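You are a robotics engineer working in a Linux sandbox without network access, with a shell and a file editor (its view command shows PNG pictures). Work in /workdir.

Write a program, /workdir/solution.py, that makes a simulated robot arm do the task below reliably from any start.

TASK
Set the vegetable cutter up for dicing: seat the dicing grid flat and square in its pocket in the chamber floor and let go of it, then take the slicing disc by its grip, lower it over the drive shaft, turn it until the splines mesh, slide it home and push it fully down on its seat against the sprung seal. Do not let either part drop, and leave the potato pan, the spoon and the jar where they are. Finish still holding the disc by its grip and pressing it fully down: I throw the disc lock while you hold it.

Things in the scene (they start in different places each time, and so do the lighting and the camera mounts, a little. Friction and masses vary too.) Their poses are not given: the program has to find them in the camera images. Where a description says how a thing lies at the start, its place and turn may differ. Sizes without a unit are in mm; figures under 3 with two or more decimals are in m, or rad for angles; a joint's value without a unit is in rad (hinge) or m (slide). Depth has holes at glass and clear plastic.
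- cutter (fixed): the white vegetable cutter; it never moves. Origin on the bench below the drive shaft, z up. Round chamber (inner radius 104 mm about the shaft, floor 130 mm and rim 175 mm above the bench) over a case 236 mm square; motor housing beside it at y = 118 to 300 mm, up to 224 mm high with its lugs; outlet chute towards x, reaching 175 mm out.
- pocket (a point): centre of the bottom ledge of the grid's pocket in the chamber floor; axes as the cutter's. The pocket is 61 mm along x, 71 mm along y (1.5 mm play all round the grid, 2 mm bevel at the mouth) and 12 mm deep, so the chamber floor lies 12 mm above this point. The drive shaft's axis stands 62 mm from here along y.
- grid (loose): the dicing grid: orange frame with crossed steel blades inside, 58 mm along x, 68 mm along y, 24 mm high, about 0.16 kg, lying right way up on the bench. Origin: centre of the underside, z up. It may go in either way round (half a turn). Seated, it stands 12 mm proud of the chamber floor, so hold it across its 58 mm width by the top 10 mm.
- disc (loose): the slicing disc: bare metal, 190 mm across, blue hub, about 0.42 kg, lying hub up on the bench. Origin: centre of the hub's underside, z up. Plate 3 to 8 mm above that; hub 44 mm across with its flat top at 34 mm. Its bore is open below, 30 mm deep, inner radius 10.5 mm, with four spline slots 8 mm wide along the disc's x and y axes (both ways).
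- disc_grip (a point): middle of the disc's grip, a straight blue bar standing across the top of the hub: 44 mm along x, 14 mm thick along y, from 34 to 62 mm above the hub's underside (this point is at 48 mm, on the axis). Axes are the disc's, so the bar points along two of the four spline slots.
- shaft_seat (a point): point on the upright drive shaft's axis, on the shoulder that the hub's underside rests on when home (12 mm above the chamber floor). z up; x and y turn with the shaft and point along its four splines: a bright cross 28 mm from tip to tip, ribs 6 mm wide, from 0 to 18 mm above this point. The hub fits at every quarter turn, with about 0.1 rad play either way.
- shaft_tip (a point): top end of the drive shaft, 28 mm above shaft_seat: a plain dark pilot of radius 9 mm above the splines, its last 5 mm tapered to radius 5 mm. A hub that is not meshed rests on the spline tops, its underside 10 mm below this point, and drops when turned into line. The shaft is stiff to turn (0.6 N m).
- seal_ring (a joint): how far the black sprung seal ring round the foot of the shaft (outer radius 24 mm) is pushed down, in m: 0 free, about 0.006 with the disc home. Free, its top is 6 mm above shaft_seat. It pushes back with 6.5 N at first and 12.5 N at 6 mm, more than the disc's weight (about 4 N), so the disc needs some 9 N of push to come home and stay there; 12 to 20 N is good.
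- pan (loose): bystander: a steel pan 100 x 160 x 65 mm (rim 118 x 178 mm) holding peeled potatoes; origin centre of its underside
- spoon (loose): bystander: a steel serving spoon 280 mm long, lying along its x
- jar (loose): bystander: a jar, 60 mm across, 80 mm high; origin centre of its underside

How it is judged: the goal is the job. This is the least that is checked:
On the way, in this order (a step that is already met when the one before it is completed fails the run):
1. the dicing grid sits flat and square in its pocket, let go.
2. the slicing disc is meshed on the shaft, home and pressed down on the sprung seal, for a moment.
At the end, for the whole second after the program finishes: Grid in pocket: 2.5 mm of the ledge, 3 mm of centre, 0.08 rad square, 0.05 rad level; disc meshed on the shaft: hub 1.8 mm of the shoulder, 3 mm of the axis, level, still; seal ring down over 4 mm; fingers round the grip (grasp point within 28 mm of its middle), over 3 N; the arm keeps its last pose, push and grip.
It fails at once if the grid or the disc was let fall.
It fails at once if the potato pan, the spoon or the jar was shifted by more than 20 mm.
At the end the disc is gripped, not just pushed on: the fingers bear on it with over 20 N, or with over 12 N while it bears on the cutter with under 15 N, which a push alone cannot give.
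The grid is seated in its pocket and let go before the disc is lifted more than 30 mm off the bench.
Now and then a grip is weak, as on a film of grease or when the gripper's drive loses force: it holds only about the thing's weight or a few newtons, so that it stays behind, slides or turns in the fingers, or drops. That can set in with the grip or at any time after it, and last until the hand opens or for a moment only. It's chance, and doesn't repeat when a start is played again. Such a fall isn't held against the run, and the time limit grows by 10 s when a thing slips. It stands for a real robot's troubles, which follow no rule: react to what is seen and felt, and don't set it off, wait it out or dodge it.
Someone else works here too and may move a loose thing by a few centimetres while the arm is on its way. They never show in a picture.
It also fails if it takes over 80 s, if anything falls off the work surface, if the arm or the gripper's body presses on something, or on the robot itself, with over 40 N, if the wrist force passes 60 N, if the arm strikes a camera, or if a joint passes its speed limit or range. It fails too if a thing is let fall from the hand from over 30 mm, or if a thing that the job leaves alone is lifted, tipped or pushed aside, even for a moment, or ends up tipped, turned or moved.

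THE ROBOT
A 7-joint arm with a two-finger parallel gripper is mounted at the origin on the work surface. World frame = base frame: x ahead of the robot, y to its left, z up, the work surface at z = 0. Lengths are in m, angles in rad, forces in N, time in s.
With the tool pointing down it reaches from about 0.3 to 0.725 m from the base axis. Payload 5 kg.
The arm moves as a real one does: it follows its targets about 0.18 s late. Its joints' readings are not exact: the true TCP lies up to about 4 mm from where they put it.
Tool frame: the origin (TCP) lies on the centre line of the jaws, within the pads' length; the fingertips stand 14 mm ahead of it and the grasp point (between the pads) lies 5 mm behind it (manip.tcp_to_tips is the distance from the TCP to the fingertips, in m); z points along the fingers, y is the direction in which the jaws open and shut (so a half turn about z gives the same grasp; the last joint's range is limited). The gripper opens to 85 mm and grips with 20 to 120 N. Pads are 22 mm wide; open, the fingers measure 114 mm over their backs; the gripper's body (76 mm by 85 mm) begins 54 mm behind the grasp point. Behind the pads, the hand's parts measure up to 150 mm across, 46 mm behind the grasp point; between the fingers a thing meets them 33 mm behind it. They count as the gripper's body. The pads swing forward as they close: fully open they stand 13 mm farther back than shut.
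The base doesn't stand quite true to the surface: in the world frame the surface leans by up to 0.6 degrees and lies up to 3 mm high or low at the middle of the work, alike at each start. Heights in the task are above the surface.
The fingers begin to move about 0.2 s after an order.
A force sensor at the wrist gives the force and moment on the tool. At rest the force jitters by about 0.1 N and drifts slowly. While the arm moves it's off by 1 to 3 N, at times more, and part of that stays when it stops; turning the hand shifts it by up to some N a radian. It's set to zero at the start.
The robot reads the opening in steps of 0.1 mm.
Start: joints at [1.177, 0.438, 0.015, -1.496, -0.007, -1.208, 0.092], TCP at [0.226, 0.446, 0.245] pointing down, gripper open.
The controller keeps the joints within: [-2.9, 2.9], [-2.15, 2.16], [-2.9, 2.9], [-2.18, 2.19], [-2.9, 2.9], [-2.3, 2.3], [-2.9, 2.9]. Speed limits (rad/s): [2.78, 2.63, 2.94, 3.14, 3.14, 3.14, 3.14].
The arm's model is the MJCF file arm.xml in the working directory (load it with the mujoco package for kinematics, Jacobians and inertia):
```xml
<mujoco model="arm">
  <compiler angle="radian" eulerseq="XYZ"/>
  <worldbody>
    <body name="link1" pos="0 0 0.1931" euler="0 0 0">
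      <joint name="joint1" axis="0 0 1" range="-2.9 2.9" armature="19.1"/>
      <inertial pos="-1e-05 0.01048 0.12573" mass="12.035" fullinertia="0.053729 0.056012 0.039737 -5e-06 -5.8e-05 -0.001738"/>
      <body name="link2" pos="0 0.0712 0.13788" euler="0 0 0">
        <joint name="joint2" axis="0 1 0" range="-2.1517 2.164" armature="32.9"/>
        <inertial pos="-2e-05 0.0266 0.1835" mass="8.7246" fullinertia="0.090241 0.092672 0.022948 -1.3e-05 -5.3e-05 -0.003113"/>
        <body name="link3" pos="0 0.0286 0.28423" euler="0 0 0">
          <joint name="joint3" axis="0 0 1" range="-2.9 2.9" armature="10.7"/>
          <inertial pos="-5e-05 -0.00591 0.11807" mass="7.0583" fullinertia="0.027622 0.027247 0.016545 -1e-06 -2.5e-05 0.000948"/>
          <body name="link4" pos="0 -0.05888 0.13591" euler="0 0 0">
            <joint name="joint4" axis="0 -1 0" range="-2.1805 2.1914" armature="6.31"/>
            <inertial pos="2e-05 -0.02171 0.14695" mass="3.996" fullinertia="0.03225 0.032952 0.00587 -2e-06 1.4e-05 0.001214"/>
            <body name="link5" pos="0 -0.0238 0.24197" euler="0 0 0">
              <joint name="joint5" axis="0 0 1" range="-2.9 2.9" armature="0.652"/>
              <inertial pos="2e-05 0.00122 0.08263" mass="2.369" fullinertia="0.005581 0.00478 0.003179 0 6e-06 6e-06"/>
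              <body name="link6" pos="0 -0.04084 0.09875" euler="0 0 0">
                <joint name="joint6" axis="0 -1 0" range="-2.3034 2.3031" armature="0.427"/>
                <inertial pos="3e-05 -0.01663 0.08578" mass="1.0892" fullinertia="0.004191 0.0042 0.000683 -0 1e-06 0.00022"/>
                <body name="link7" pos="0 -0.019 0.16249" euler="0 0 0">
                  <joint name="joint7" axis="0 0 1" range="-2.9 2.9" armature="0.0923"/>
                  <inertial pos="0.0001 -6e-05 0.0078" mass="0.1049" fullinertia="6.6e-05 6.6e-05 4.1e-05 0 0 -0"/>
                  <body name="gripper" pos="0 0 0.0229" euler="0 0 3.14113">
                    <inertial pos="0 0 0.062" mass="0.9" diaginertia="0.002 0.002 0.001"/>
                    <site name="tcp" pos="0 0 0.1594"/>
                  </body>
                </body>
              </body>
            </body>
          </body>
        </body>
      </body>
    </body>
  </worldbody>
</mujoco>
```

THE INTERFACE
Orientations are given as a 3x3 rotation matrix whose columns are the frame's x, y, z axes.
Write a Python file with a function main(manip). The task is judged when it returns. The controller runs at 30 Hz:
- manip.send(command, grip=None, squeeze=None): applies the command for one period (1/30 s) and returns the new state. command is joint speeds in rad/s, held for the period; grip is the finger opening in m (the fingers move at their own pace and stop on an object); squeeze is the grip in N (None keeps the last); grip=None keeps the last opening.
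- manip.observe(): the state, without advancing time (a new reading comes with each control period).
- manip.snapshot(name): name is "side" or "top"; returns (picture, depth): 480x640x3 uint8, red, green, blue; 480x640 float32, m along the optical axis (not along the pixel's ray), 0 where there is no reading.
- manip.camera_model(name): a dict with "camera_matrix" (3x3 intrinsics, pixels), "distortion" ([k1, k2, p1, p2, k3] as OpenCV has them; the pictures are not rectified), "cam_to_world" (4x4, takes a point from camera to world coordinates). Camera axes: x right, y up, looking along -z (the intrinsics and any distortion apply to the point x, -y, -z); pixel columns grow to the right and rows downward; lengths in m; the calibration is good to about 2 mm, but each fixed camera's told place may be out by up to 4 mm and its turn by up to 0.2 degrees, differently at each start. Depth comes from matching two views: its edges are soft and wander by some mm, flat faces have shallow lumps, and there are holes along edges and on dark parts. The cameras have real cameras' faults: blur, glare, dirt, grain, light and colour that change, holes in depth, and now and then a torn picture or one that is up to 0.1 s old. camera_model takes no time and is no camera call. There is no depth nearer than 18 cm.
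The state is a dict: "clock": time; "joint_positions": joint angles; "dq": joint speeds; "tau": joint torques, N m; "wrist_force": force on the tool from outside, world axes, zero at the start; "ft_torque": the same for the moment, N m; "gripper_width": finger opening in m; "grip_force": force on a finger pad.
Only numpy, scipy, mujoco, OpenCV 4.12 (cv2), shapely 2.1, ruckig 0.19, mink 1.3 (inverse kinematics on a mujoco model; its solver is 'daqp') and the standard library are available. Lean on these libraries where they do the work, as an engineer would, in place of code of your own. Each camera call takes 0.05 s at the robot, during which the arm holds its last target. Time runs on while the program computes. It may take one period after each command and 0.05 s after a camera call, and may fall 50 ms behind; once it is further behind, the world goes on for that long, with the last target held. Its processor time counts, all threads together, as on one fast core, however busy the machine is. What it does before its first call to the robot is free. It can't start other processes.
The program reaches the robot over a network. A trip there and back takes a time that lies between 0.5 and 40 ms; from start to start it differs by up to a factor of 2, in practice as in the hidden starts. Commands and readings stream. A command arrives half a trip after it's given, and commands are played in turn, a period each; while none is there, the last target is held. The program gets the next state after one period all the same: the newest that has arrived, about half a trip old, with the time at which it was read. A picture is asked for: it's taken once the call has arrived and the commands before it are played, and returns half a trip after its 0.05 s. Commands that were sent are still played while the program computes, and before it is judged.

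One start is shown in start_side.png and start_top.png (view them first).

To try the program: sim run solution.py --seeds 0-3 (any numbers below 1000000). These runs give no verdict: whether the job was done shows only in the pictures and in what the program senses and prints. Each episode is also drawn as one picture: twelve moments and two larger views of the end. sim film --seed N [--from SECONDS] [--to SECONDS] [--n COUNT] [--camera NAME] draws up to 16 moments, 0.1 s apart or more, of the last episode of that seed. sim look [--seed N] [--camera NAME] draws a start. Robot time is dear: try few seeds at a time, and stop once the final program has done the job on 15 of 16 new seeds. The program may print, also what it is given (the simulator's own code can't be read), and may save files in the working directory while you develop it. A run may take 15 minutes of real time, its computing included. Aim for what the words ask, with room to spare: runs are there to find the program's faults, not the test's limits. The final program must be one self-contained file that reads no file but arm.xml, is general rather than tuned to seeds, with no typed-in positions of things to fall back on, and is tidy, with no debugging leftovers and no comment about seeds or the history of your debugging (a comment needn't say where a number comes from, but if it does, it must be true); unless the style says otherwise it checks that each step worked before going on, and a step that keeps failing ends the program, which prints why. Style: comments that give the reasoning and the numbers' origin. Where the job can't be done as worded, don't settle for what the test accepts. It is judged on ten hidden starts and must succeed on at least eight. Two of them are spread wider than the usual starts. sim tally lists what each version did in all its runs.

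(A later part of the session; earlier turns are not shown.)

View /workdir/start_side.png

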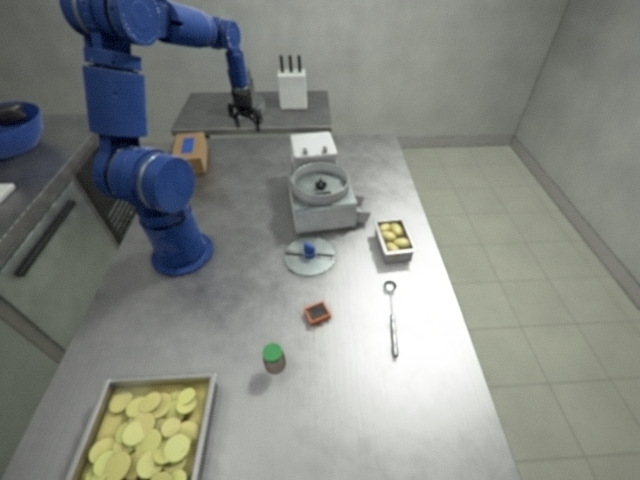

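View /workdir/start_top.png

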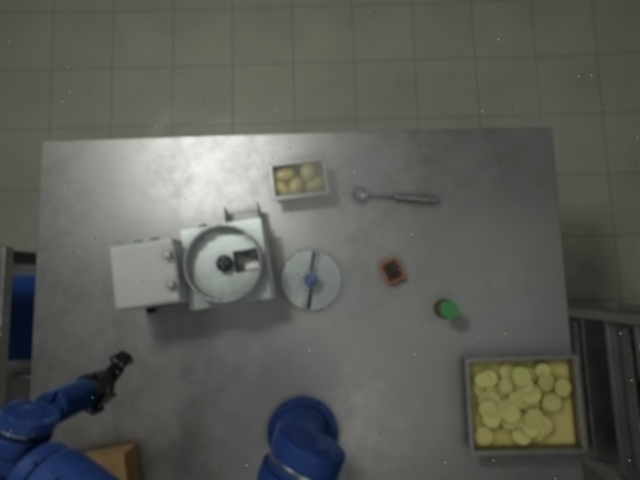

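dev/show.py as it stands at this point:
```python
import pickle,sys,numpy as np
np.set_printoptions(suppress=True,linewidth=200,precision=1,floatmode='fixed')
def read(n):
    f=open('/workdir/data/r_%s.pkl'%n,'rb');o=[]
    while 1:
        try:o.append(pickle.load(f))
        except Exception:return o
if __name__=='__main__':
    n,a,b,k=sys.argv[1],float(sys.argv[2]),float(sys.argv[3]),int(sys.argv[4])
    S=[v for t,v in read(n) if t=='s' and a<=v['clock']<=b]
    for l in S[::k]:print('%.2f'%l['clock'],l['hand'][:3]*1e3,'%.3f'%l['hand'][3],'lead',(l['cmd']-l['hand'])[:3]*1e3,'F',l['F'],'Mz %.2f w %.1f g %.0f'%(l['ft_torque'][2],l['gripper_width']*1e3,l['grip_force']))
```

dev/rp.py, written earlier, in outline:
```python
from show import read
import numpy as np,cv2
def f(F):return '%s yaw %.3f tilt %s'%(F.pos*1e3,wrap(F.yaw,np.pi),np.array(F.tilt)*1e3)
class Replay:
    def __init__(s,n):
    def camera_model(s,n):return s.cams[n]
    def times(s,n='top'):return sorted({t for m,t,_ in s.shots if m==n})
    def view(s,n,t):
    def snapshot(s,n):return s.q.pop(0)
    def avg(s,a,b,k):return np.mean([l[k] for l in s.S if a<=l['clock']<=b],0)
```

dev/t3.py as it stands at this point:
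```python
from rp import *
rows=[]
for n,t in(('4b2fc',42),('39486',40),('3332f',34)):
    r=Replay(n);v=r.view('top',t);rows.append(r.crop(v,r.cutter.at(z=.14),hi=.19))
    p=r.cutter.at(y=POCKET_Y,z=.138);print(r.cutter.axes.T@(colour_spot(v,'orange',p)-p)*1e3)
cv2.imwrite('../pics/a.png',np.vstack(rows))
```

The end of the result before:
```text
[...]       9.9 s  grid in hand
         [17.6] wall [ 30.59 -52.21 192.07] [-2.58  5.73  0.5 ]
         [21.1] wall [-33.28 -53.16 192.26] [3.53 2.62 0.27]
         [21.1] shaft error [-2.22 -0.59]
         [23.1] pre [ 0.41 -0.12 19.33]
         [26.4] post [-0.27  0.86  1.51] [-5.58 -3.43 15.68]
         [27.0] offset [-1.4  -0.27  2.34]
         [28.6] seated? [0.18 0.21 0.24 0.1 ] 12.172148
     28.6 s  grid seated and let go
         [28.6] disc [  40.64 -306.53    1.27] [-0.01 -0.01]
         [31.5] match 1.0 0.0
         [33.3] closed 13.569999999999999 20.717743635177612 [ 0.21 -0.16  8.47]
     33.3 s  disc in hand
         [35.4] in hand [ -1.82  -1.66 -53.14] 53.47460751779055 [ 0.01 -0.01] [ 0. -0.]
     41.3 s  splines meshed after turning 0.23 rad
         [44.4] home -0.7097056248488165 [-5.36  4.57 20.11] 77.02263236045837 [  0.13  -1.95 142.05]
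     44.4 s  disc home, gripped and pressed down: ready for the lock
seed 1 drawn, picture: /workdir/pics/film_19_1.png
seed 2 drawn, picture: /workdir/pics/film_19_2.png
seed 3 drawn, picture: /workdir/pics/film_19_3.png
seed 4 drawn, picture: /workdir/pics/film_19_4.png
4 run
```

```bash
cd /workdir/dev; python show.py 868a6 22.6 23.4 2; echo; python show.py 868a6 30.4 32.4 2; echo; python show.py 4b2fc 13.5 14.9 2; cat > t3.py <<'E'
from rp import *
r=Replay('39486');v=r.view('top',35.9)
cv2.imwrite('../pics/a.png',r.crop(v,r.cutter.at(z=.14),lo=.12,hi=.17))
E
python t3.py; cd ..; sim film --seed 1 --from 30.5 --to 32.4 --n 8
```

View /workdir/pics/a.png

View /workdir/pics/film_19_1.png

```text
22.60 [669.9 199.7 160.2] -1.341 lead [-0.3 -0.2 -1.9] F [-0.1  0.1  0.2] Mz -0.15 w 56.0 g 55
22.67 [669.9 199.8 160.0] -1.341 lead [-0.3 -0.3 -2.0] F [-0.0 -0.2  0.1] Mz -0.14 w 56.0 g 55
22.73 [670.0 199.7 159.7] -1.341 lead [-0.4 -0.3 -2.2] F [-0.1 -0.3 -0.0] Mz -0.14 w 56.0 g 55
22.80 [670.0 199.7 159.4] -1.341 lead [-0.4 -0.3 -2.3] F [-0.2  0.1  0.1] Mz -0.15 w 56.0 g 55
22.87 [670.0 199.8 159.2] -1.341 lead [-0.5 -0.3 -2.5] F [ 0.0 -0.1  0.1] Mz -0.16 w 56.0 g 55
22.93 [670.0 199.8 158.9] -1.341 lead [-0.5 -0.3 -2.5] F [0.2 0.1 0.5] Mz -0.15 w 56.0 g 55
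23.00 [670.0 199.7 158.1] -1.341 lead [-0.4 -0.3 -2.1] F [-0.0  0.0  0.3] Mz -0.16 w 56.0 g 55
23.07 [669.8 199.7 157.2] -1.341 lead [-0.3 -0.2 -1.7] F [-0.0  0.4  0.9] Mz -0.16 w 56.0 g 55
23.13 [669.8 199.7 156.6] -1.341 lead [-0.2 -0.3 -1.4] F [-0.2  0.1  0.7] Mz -0.17 w 55.9 g 55
23.20 [669.8 199.6 156.4] -1.341 lead [-0.2 -0.2 -1.6] F [-2.2 -1.0 14.2] Mz -0.15 w 54.3 g 71
23.27 [669.9 199.7 156.1] -1.341 lead [-0.4 -0.2 -1.5] F [ 1.0 -1.0  1.8] Mz -0.16 w 47.4 g 0
23.33 [667.0 198.9 155.2] -1.341 lead [ 2.5  0.6 -0.6] F [-55.5  -5.6  20.1] Mz -0.30 w 37.2 g 29
23.40 [664.4 197.9 154.0] -1.341 lead [5.1 1.5 0.6] F [-42.7   1.2  28.3] Mz -0.31 w 31.3 g 67

30.40 [ 358.8 -245.4   51.6] -0.558 lead [-0.4  0.6 -0.4] F [1.0 2.2 9.9] Mz -0.14 w 13.6 g 21
30.47 [ 358.9 -245.3   51.6] -0.558 lead [-0.4  0.5  0.1] F [-0.0  0.3  3.3] Mz -0.05 w 13.6 g 20
30.53 [ 358.9 -245.3   51.6] -0.558 lead [-0.4  0.6  3.4] F [-0.3  0.2  1.3] Mz -0.04 w 13.6 g 20
30.60 [ 358.8 -245.3   51.6] -0.558 lead [-0.4  0.6 11.7] F [-0.2  0.2  1.3] Mz -0.05 w 13.6 g 20
30.67 [ 358.7 -245.3   52.1] -0.558 lead [-0.3  0.5 24.8] F [ 1.8 -0.7 -3.4] Mz -0.08 w 13.6 g 19
30.73 [ 355.0 -243.3   55.9] -0.558 lead [ 3.4 -1.5 40.0] F [-0.7  0.6 -4.4] Mz -0.07 w 13.6 g 19
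30.80 [ 352.3 -241.8   65.1] -0.558 lead [ 6.1 -3.0 54.7] F [-0.8 -0.6 -3.3] Mz -0.08 w 13.3 g 19
30.87 [ 352.1 -241.7   80.1] -0.558 lead [ 6.4 -3.1 66.1] F [-1.5 -0.6 -5.7] Mz -0.09 w 11.0 g 68
30.93 [ 353.1 -242.3  100.3] -0.558 lead [ 5.3 -2.5 72.3] F [ 0.6 -0.8 -6.2] Mz -0.09 w 11.0 g 68
31.00 [ 354.6 -243.1  124.3] -0.558 lead [ 3.9 -1.7 72.4] F [ 0.0 -1.3 -4.5] Mz -0.08 w 11.0 g 68
31.07 [ 356.1 -243.9  149.9] -0.558 lead [ 2.3 -0.9 66.0] F [ 0.2  0.1 -3.8] Mz -0.08 w 11.0 g 68
31.13 [ 357.5 -244.7  174.8] -0.558 lead [ 1.0 -0.1 54.9] F [ 0.7 -0.3 -4.3] Mz -0.08 w 11.0 g 68
31.20 [ 358.6 -245.3  196.8] -0.558 lead [ 1.9  0.7 41.5] F [ 0.4  1.1 -2.5] Mz -0.08 w 11.0 g 68
31.27 [ 359.3 -245.7  214.3] -0.558 lead [ 8.5  1.7 27.4] F [ 0.8  0.7 -2.0] Mz -0.08 w 11.0 g 68
31.33 [ 360.4 -246.3  226.8] -0.553 lead [21.5  3.9 15.5] F [-1.1  0.5 -2.7] Mz -0.09 w 11.0 g 68
31.40 [ 364.2 -247.0  234.9] -0.538 lead [38.8  7.8  7.5] F [-2.6 -0.0 -3.6] Mz -0.09 w 11.0 g 68
31.47 [ 373.6 -247.0  241.3] -0.507 lead [57.7 13.6  1.1] F [-2.6  0.1 -2.9] Mz -0.10 w 11.0 g 68
31.53 [ 389.7 -245.3  245.4] -0.463 lead [76.7 22.0 -3.1] F [-1.8  0.2 -4.4] Mz -0.09 w 11.0 g 68
31.60 [ 412.7 -241.6  247.6] -0.412 lead [93.3 35.1 -5.3] F [-2.0 -0.8 -5.1] Mz -0.08 w 11.0 g 68
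31.67 [ 442.6 -234.7  248.7] -0.364 lead [104.2  52.1  -6.4] F [-1.1 -2.4 -5.5] Mz -0.07 w 11.0 g 68
31.73 [ 478.2 -223.0  249.1] -0.320 lead [108.6  69.6  -6.8] F [-3.0 -3.2 -2.3] Mz -0.03 w 11.0 g 68
31.80 [ 517.3 -205.3  249.1] -0.295 lead [106.9  86.0  -6.8] F [-0.4 -2.6 -3.1] Mz -0.07 w 11.0 g 68
31.87 [ 556.6 -181.8  248.8] -0.278 lead [ 99.0 101.3  -6.5] F [ 1.7 -2.2 -2.8] Mz -0.05 w 11.0 g 68
31.93 [ 593.4 -153.9  248.2] -0.268 lead [ 86.1 116.1  -5.8] F [ 0.6 -1.0 -4.8] Mz -0.05 w 11.0 g 68
32.00 [ 625.8 -122.5  247.5] -0.263 lead [ 69.2 130.2  -5.2] F [ 0.4 -1.9 -4.6] Mz -0.06 w 11.0 g 68
32.07 [653.5 -87.7 247.2] -0.261 lead [ 48.7 142.4  -4.8] F [ 1.9 -1.4 -6.2] Mz -0.06 w 11.0 g 68
32.13 [676.0 -48.3 247.0] -0.262 lead [ 25.0 149.9  -4.7] F [ 1.7 -3.1 -5.3] Mz -0.07 w 11.0 g 68
32.20 [693.0  -1.5 246.6] -0.265 lead [  1.1 146.8  -4.3] F [ 2.0 -2.7 -3.3] Mz -0.07 w 11.0 g 68
32.27 [702.3  50.6 244.0] -0.263 lead [-17.1 131.9  -1.7] F [ 1.7  0.8 -3.0] Mz -0.06 w 11.0 g 68
32.33 [701.2 100.5 240.0] -0.257 lead [-24.7 111.9   2.3] F [-4.2 -5.8 21.5] Mz -0.13 w 7.9 g 12

13.51 [547.2 -81.7  24.0] -0.606 lead [-0.6 -0.2 -0.5] F [-0.2  0.0  0.3] Mz -0.03 w 82.6 g 0
13.57 [547.3 -81.7  24.0] -0.606 lead [-0.6 -0.2 -0.5] F [-0.3 -0.1  0.3] Mz -0.03 w 73.9 g 0
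13.64 [547.3 -81.7  24.1] -0.606 lead [-0.6 -0.2 -0.6] F [ 0.2 -0.2  0.5] Mz -0.02 w 64.7 g 0
13.71 [547.4 -81.9  24.3] -0.607 lead [-0.7  0.1 -0.8] F [-2.5  2.7 15.1] Mz 0.00 w 57.6 g 19
13.78 [547.5 -82.0  24.3] -0.607 lead [-0.8  0.1 -0.8] F [-2.3  1.7  9.5] Mz -0.02 w 57.5 g 19
13.84 [547.5 -82.1  24.3] -0.607 lead [-0.9  0.2 -0.8] F [-1.4  2.3  9.1] Mz -0.03 w 57.5 g 19
13.91 [547.5 -82.1  24.3] -0.607 lead [-0.9  0.2 -0.4] F [-1.5  2.3  9.0] Mz -0.02 w 57.5 g 19
13.97 [547.5 -82.1  24.3] -0.607 lead [-0.9  0.2  3.0] F [-1.4  2.2  8.9] Mz -0.01 w 57.5 g 19
14.04 [547.2 -82.1  24.3] -0.607 lead [-0.6  0.2 11.3] F [0.6 0.4 1.6] Mz -0.05 w 57.2 g 25
14.11 [545.5 -81.9  25.3] -0.607 lead [ 1.1  0.0 24.0] F [ 0.7 -0.2 -2.1] Mz -0.03 w 57.2 g 24
14.18 [544.0 -81.8  30.0] -0.607 lead [ 2.7 -0.1 38.3] F [-0.0  0.0 -2.3] Mz -0.02 w 57.1 g 22
14.24 [543.8 -81.8  40.2] -0.607 lead [ 2.9 -0.1 51.9] F [-0.8 -0.0 -1.0] Mz -0.03 w 52.2 g 0
14.31 [544.1 -81.8  55.9] -0.607 lead [ 2.5 -0.0 62.6] F [ 0.9  0.8 -1.7] Mz -0.04 w 41.9 g 0
14.38 [544.7 -81.9  76.4] -0.607 lead [ 2.0  0.1 68.1] F [ 0.9 -0.6 -1.4] Mz -0.02 w 31.4 g 0
14.44 [545.7 -82.0 100.4] -0.607 lead [ 1.0  0.1 66.9] F [-0.0 -0.8  1.0] Mz -0.03 w 20.8 g 0
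14.51 [547.0 -82.1 125.9] -0.607 lead [-0.3  0.2 59.1] F [-0.5 -0.6 -0.2] Mz -0.02 w 10.0 g 0
14.57 [548.3 -82.2 150.3] -0.607 lead [-1.6  0.4 47.0] F [-1.4  0.6  1.3] Mz -0.05 w 0.6 g 0
14.64 [549.2 -82.3 171.4] -0.607 lead [-2.6  0.4 32.9] F [-0.8  1.2  2.2] Mz -0.03 w 0.0 g 0
14.71 [549.7 -82.3 187.6] -0.607 lead [-3.0  0.5 19.1] F [0.4 0.7 1.7] Mz -0.01 w 0.0 g 0
14.78 [549.7 -82.3 198.4] -0.607 lead [-3.0  0.5  8.5] F [-0.6  0.4  2.0] Mz -0.03 w 0.0 g 0
14.84 [549.2 -82.3 204.1] -0.607 lead [-2.6  0.4  3.2] F [-0.3 -0.0  1.0] Mz -0.03 w 0.0 g 0
picture: /workdir/pics/part_0_1.png
```

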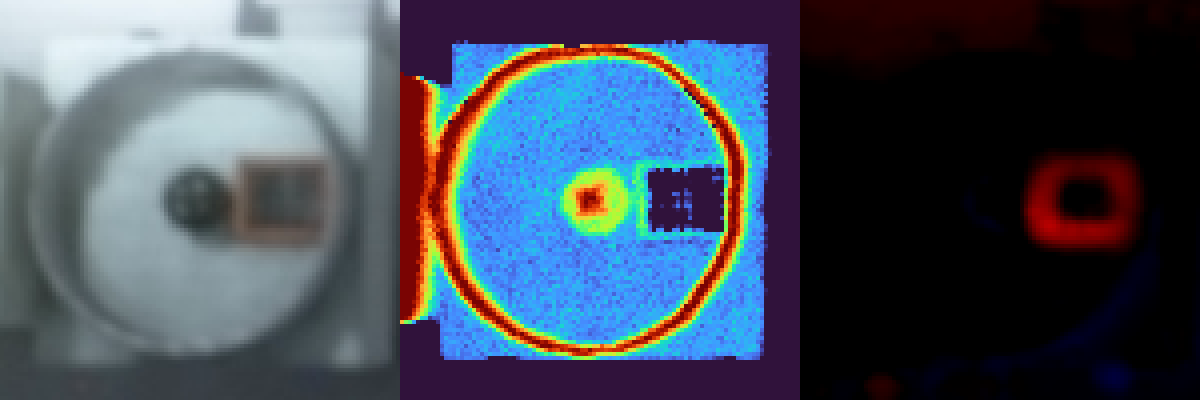

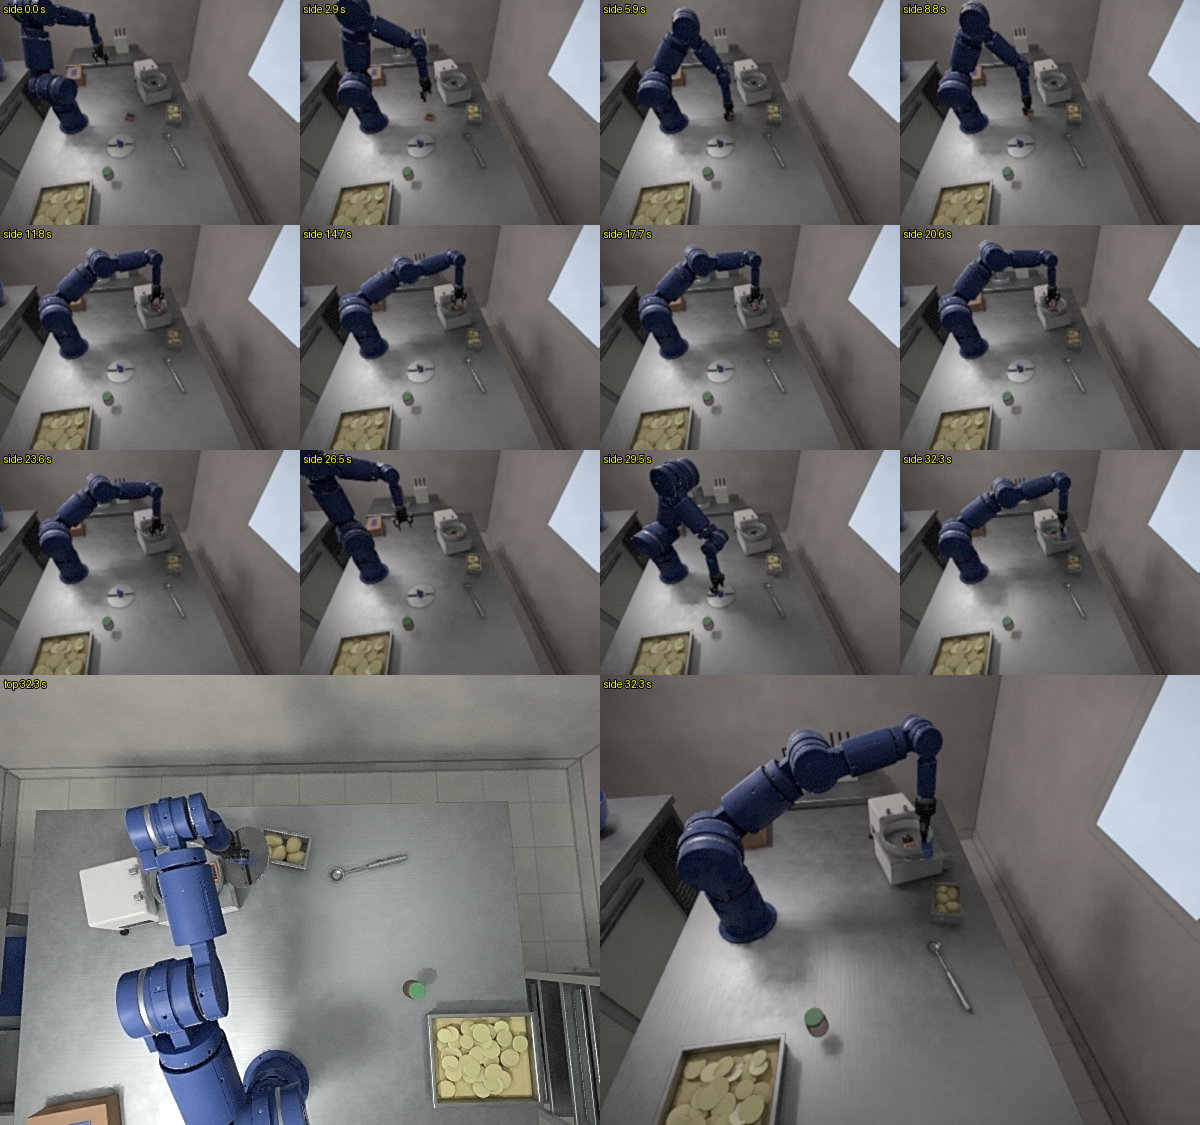

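```bash
cd /workdir/dev; c(){ python show.py $@ | sed 's/lead \[[^]]*\]//'; echo; }; c 868a6 8.45 9.05 1; c 868a6 30.65 31.0 1; c 4b2fc 14.0 14.3 1;  c 4b2fc 20.55 20.95 1; c 3332f 10.15 10.55 1; c 3332f 33.5 33.9 1; c 868a6 9 23 30; sim tally
```

```text
8.47 [430.0  10.5  23.1] -0.437  F [-0.0 -0.2 -1.1] Mz -0.08 w 57.2 g 23
8.50 [430.0  10.5  23.1] -0.437  F [ 0.2 -0.1 -1.0] Mz -0.07 w 57.2 g 23
8.53 [429.8  10.4  23.2] -0.437  F [ 1.1  0.0 -1.6] Mz -0.09 w 57.2 g 23
8.57 [428.5  10.3  23.6] -0.437  F [ 0.5  0.0 -2.3] Mz -0.08 w 57.2 g 23
8.60 [426.7  10.1  25.0] -0.437  F [-0.3  0.7 -2.8] Mz -0.07 w 57.2 g 23
8.63 [424.9   9.8  27.6] -0.437  F [-0.2  0.3 -2.4] Mz -0.07 w 57.2 g 23
8.67 [423.4   9.7  31.5] -0.437  F [-0.9  0.2 -2.9] Mz -0.08 w 57.2 g 23
8.70 [422.7   9.6  37.0] -0.437  F [-0.2 -0.2 -3.2] Mz -0.06 w 57.2 g 23
8.73 [422.4   9.5  43.8] -0.437  F [ 0.3 -0.5 -3.2] Mz -0.06 w 56.0 g 63
8.77 [422.5   9.6  52.1] -0.437  F [ 0.3 -0.3 -2.5] Mz -0.08 w 56.0 g 63
8.80 [423.0   9.6  61.7] -0.437  F [ 0.4 -0.7 -2.4] Mz -0.08 w 56.0 g 63
8.83 [423.6   9.7  72.4] -0.437  F [ 0.7 -0.8 -2.0] Mz -0.07 w 56.0 g 63
8.87 [424.3   9.8  84.0] -0.437  F [-0.5 -1.0 -2.0] Mz -0.07 w 56.0 g 63
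8.90 [425.0   9.9  96.3] -0.437  F [-0.8 -0.9 -3.2] Mz -0.08 w 56.0 g 63
8.93 [425.9  10.0 109.1] -0.437  F [-1.2  0.3 -2.7] Mz -0.08 w 56.0 g 63
8.97 [426.7  10.1 122.0] -0.437  F [-0.3 -1.0 -1.3] Mz -0.08 w 56.0 g 63
9.00 [427.5  10.2 134.9] -0.437  F [-0.2 -0.7 -1.6] Mz -0.09 w 56.0 g 63
9.03 [428.3  10.3 147.4] -0.437  F [ 0.0 -0.8 -1.1] Mz -0.07 w 56.0 g 63

30.67 [ 358.7 -245.3   52.1] -0.558  F [ 1.8 -0.7 -3.4] Mz -0.08 w 13.6 g 19
30.70 [ 357.2 -244.5   53.5] -0.558  F [ 0.7 -0.6 -4.2] Mz -0.08 w 13.6 g 19
30.73 [ 355.0 -243.3   55.9] -0.558  F [-0.7  0.6 -4.4] Mz -0.07 w 13.6 g 19
30.77 [ 353.2 -242.3   59.8] -0.558  F [-2.3  0.5 -4.8] Mz -0.08 w 13.5 g 19
30.80 [ 352.3 -241.8   65.1] -0.558  F [-0.8 -0.6 -3.3] Mz -0.08 w 13.3 g 19
30.83 [ 352.0 -241.6   71.9] -0.558  F [-1.1 -0.3 -8.1] Mz -0.08 w 11.1 g 70
30.87 [ 352.1 -241.7   80.1] -0.558  F [-1.5 -0.6 -5.7] Mz -0.09 w 11.0 g 68
30.90 [ 352.5 -241.9   89.7] -0.558  F [-0.1 -0.3 -4.4] Mz -0.09 w 11.0 g 68
30.93 [ 353.1 -242.3  100.3] -0.558  F [ 0.6 -0.8 -6.2] Mz -0.09 w 11.0 g 68
30.97 [ 353.8 -242.7  111.9] -0.558  F [ 1.0 -0.4 -6.6] Mz -0.09 w 11.0 g 68
31.00 [ 354.6 -243.1  124.3] -0.558  F [ 0.0 -1.3 -4.5] Mz -0.08 w 11.0 g 68

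14.01 [547.5 -82.1  24.3] -0.607  F [-1.5  2.2  9.0] Mz -0.01 w 57.5 g 19
14.04 [547.2 -82.1  24.3] -0.607  F [0.6 0.4 1.6] Mz -0.05 w 57.2 g 25
14.07 [546.5 -82.0  24.5] -0.607  F [ 0.5 -0.1 -1.6] Mz -0.03 w 57.2 g 24
14.11 [545.5 -81.9  25.3] -0.607  F [ 0.7 -0.2 -2.1] Mz -0.03 w 57.2 g 24
14.14 [544.6 -81.9  27.0] -0.607  F [ 0.1  0.3 -2.2] Mz 0.00 w 57.2 g 22
14.18 [544.0 -81.8  30.0] -0.607  F [-0.0  0.0 -2.3] Mz -0.02 w 57.1 g 22
14.21 [543.7 -81.8  34.4] -0.607  F [-1.0 -0.1 -2.7] Mz -0.02 w 56.5 g 21
14.24 [543.8 -81.8  40.2] -0.607  F [-0.8 -0.0 -1.0] Mz -0.03 w 52.2 g 0
14.28 [543.9 -81.9  47.4] -0.607  F [-0.7  0.2 -1.2] Mz -0.02 w 47.1 g 0

20.56 [547.6 -79.3  23.8] -0.636  F [-1.7  0.8 12.9] Mz 0.04 w 57.6 g 18
20.59 [547.8 -79.3  24.3] -0.636  F [-0.5 -0.2 -3.4] Mz -0.02 w 57.3 g 22
20.62 [547.6 -79.3  25.5] -0.636  F [ 1.0 -0.1 -3.2] Mz -0.03 w 57.3 g 22
20.66 [545.9 -79.1  27.7] -0.636  F [ 0.8  0.2 -2.7] Mz -0.02 w 57.3 g 22
20.69 [543.7 -79.0  31.4] -0.636  F [ 0.4  0.5 -4.5] Mz -0.03 w 57.3 g 22
20.73 [541.8 -78.9  36.3] -0.636  F [-0.3  0.4 -3.9] Mz -0.01 w 57.3 g 22
20.76 [540.8 -78.8  42.9] -0.636  F [-0.4  0.6 -3.1] Mz -0.03 w 55.6 g 79
20.79 [540.5 -78.8  51.1] -0.636  F [-0.4  0.9 -3.4] Mz -0.02 w 55.6 g 78
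20.82 [540.7 -78.8  60.6] -0.636  F [-1.7 -0.3 -2.8] Mz -0.03 w 55.6 g 78
20.86 [541.3 -78.8  71.4] -0.636  F [-0.3 -1.4 -3.2] Mz -0.03 w 55.6 g 78
20.89 [542.1 -78.9  83.1] -0.636  F [-0.2 -1.5 -3.0] Mz -0.02 w 55.6 g 78
20.93 [543.0 -79.0  95.6] -0.636  F [-0.4 -0.6 -1.3] Mz -0.02 w 55.6 g 78

10.18 [ 518.4 -380.5   28.4] 0.969  F [-0.4 -0.2 -2.3] Mz 0.00 w 57.3 g 22
10.21 [ 518.1 -380.2   31.4] 0.969  F [ 0.2  1.0 -2.7] Mz -0.00 w 57.3 g 22
10.24 [ 518.0 -380.0   35.9] 0.969  F [ 0.1  1.0 -3.5] Mz 0.00 w 57.3 g 22
10.28 [ 518.0 -380.0   41.8] 0.970  F [-0.4  0.1 -3.4] Mz -0.01 w 55.6 g 79
10.31 [ 518.2 -380.0   49.1] 0.970  F [ 0.1 -0.4 -3.2] Mz -0.00 w 55.6 g 78
10.34 [ 518.4 -380.2   57.6] 0.970  F [-0.1 -0.4 -3.7] Mz -0.01 w 55.6 g 78
10.38 [ 518.6 -380.3   67.4] 0.969  F [-0.5  0.1 -4.0] Mz 0.00 w 55.6 g 78
10.41 [ 518.8 -380.4   78.2] 0.970  F [-0.9  0.6 -3.7] Mz -0.01 w 55.6 g 78
10.44 [ 519.1 -380.7   90.0] 0.970  F [-0.2  0.6 -2.7] Mz 0.01 w 55.6 g 78
10.47 [ 519.5 -380.9  102.4] 0.969  F [-0.6 -0.7 -3.0] Mz -0.00 w 55.6 g 78
10.51 [ 519.9 -381.2  115.2] 0.969  F [-1.3 -0.5 -3.6] Mz 0.01 w 55.6 g 78
10.54 [ 520.4 -381.5  128.2] 0.970  F [-1.0 -0.5 -1.7] Mz -0.01 w 55.6 g 78

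33.52 [495.9 -31.1  51.5] -0.845  F [-0.1 -0.1  8.4] Mz 0.01 w 13.6 g 21
33.55 [495.9 -31.0  51.6] -0.845  F [ 0.6 -0.1 -3.2] Mz -0.03 w 13.6 g 19
33.58 [496.0 -31.0  52.1] -0.845  F [ 1.8  0.2 -4.9] Mz -0.04 w 13.6 g 19
33.62 [494.9 -31.1  53.3] -0.845  F [ 0.8  0.3 -5.5] Mz -0.07 w 13.6 g 19
33.65 [492.5 -31.1  55.7] -0.845  F [ 0.5  0.1 -5.3] Mz -0.07 w 13.6 g 19
33.68 [490.3 -31.2  59.5] -0.845  F [-0.4  0.1 -5.1] Mz -0.07 w 13.6 g 20
33.72 [489.1 -31.2  64.9] -0.845  F [ 0.0  0.0 -5.1] Mz -0.06 w 13.6 g 20
33.75 [488.8 -31.2  71.7] -0.845  F [ 0.0  0.9 -5.4] Mz -0.10 w 12.5 g 74
33.78 [489.0 -31.2  80.1] -0.845  F [ 0.8  0.4 -5.8] Mz -0.08 w 12.5 g 74
33.82 [489.5 -31.2  89.7] -0.845  F [-0.1  1.0 -5.9] Mz -0.08 w 12.5 g 74
33.85 [490.2 -31.2 100.5] -0.845  F [ 1.5  1.7 -6.0] Mz -0.08 w 12.5 g 74
33.88 [490.9 -31.2 112.1] -0.845  F [ 1.5  0.5 -5.2] Mz -0.08 w 12.5 g 74

9.00 [427.5  10.2 134.9] -0.437  F [-0.2 -0.7 -1.6] Mz -0.09 w 56.0 g 63
10.00 [630.6 195.0 224.6] -1.256  F [ 1.6  2.1 -1.2] Mz -0.14 w 56.3 g 55
11.00 [670.1 214.1 206.2] -1.341  F [ 0.2 -0.3  0.2] Mz -0.15 w 56.3 g 55
12.00 [669.9 214.0 198.1] -1.341  F [ 0.5 -0.5 -0.1] Mz -0.16 w 56.3 g 55
13.00 [669.8 214.0 190.8] -1.341  F [ 0.2 -0.4  0.7] Mz -0.15 w 56.3 g 55
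14.00 [681.5 218.5 190.7] -1.339  F [ 0.2 -0.1  0.0] Mz -0.16 w 56.3 g 55
15.00 [694.5 218.2 190.4] -1.342  F [ 0.3 -0.2  0.5] Mz -0.15 w 56.3 g 55
16.00 [706.0 222.7 190.3] -1.341  F [-2.1  1.2  0.2] Mz -0.13 w 56.3 g 53
17.00 [670.5 210.2 195.3] -1.347  F [-0.1 -0.2  0.7] Mz -0.15 w 56.2 g 55
18.00 [657.4 211.1 190.6] -1.341  F [0.2 0.1 0.1] Mz -0.16 w 56.2 g 55
19.00 [644.7 208.3 190.8] -1.341  F [ 0.2 -0.1 -0.1] Mz -0.16 w 56.2 g 55
20.00 [632.1 205.2 190.8] -1.341  F [ 0.1 -0.0 -0.0] Mz -0.16 w 56.2 g 55
21.00 [666.0 206.3 191.3] -1.339  F [0.5 0.3 0.1] Mz -0.15 w 56.0 g 55
22.00 [670.0 199.7 162.0] -1.341  F [ 0.1 -0.0  0.2] Mz -0.14 w 56.0 g 55
23.00 [670.0 199.7 158.1] -1.341  F [-0.0  0.0  0.3] Mz -0.16 w 56.0 g 55

version 1, dev/cap.py: 6 runs, on seeds 0-5; peak wrist force 0 N, highest fall 0 mm, largest shift of a thing to be left alone 0 mm
version 2, dev/exp1.py: 1 runs, on seeds 0; peak wrist force 62 N, highest fall 0 mm, largest shift of a thing to be left alone 0 mm
version 3, dev/exp1.py: 1 runs, on seeds 0; peak wrist force 37 N, highest fall 0 mm, largest shift of a thing to be left alone 0 mm
version 4, dev/trial.py: 2 runs, on seeds 0-1; peak wrist force 51 N, highest fall 0 mm, largest shift of a thing to be left alone 0 mm
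version 5, dev/trial.py: 4 runs, on seeds 1-4; peak wrist force 90 N, highest fall 0 mm, largest shift of a thing to be left alone 0 mm
version 6, dev/e2.py: 1 runs, on seeds 2; peak wrist force 2 N, highest fall 0 mm, largest shift of a thing to be left alone 0 mm
version 7, dev/trial.py: 4 runs, on seeds 1-4; peak wrist force 65 N, highest fall 1 mm, largest shift of a thing to be left alone 0 mm
The program as it stands hasn't run.
```

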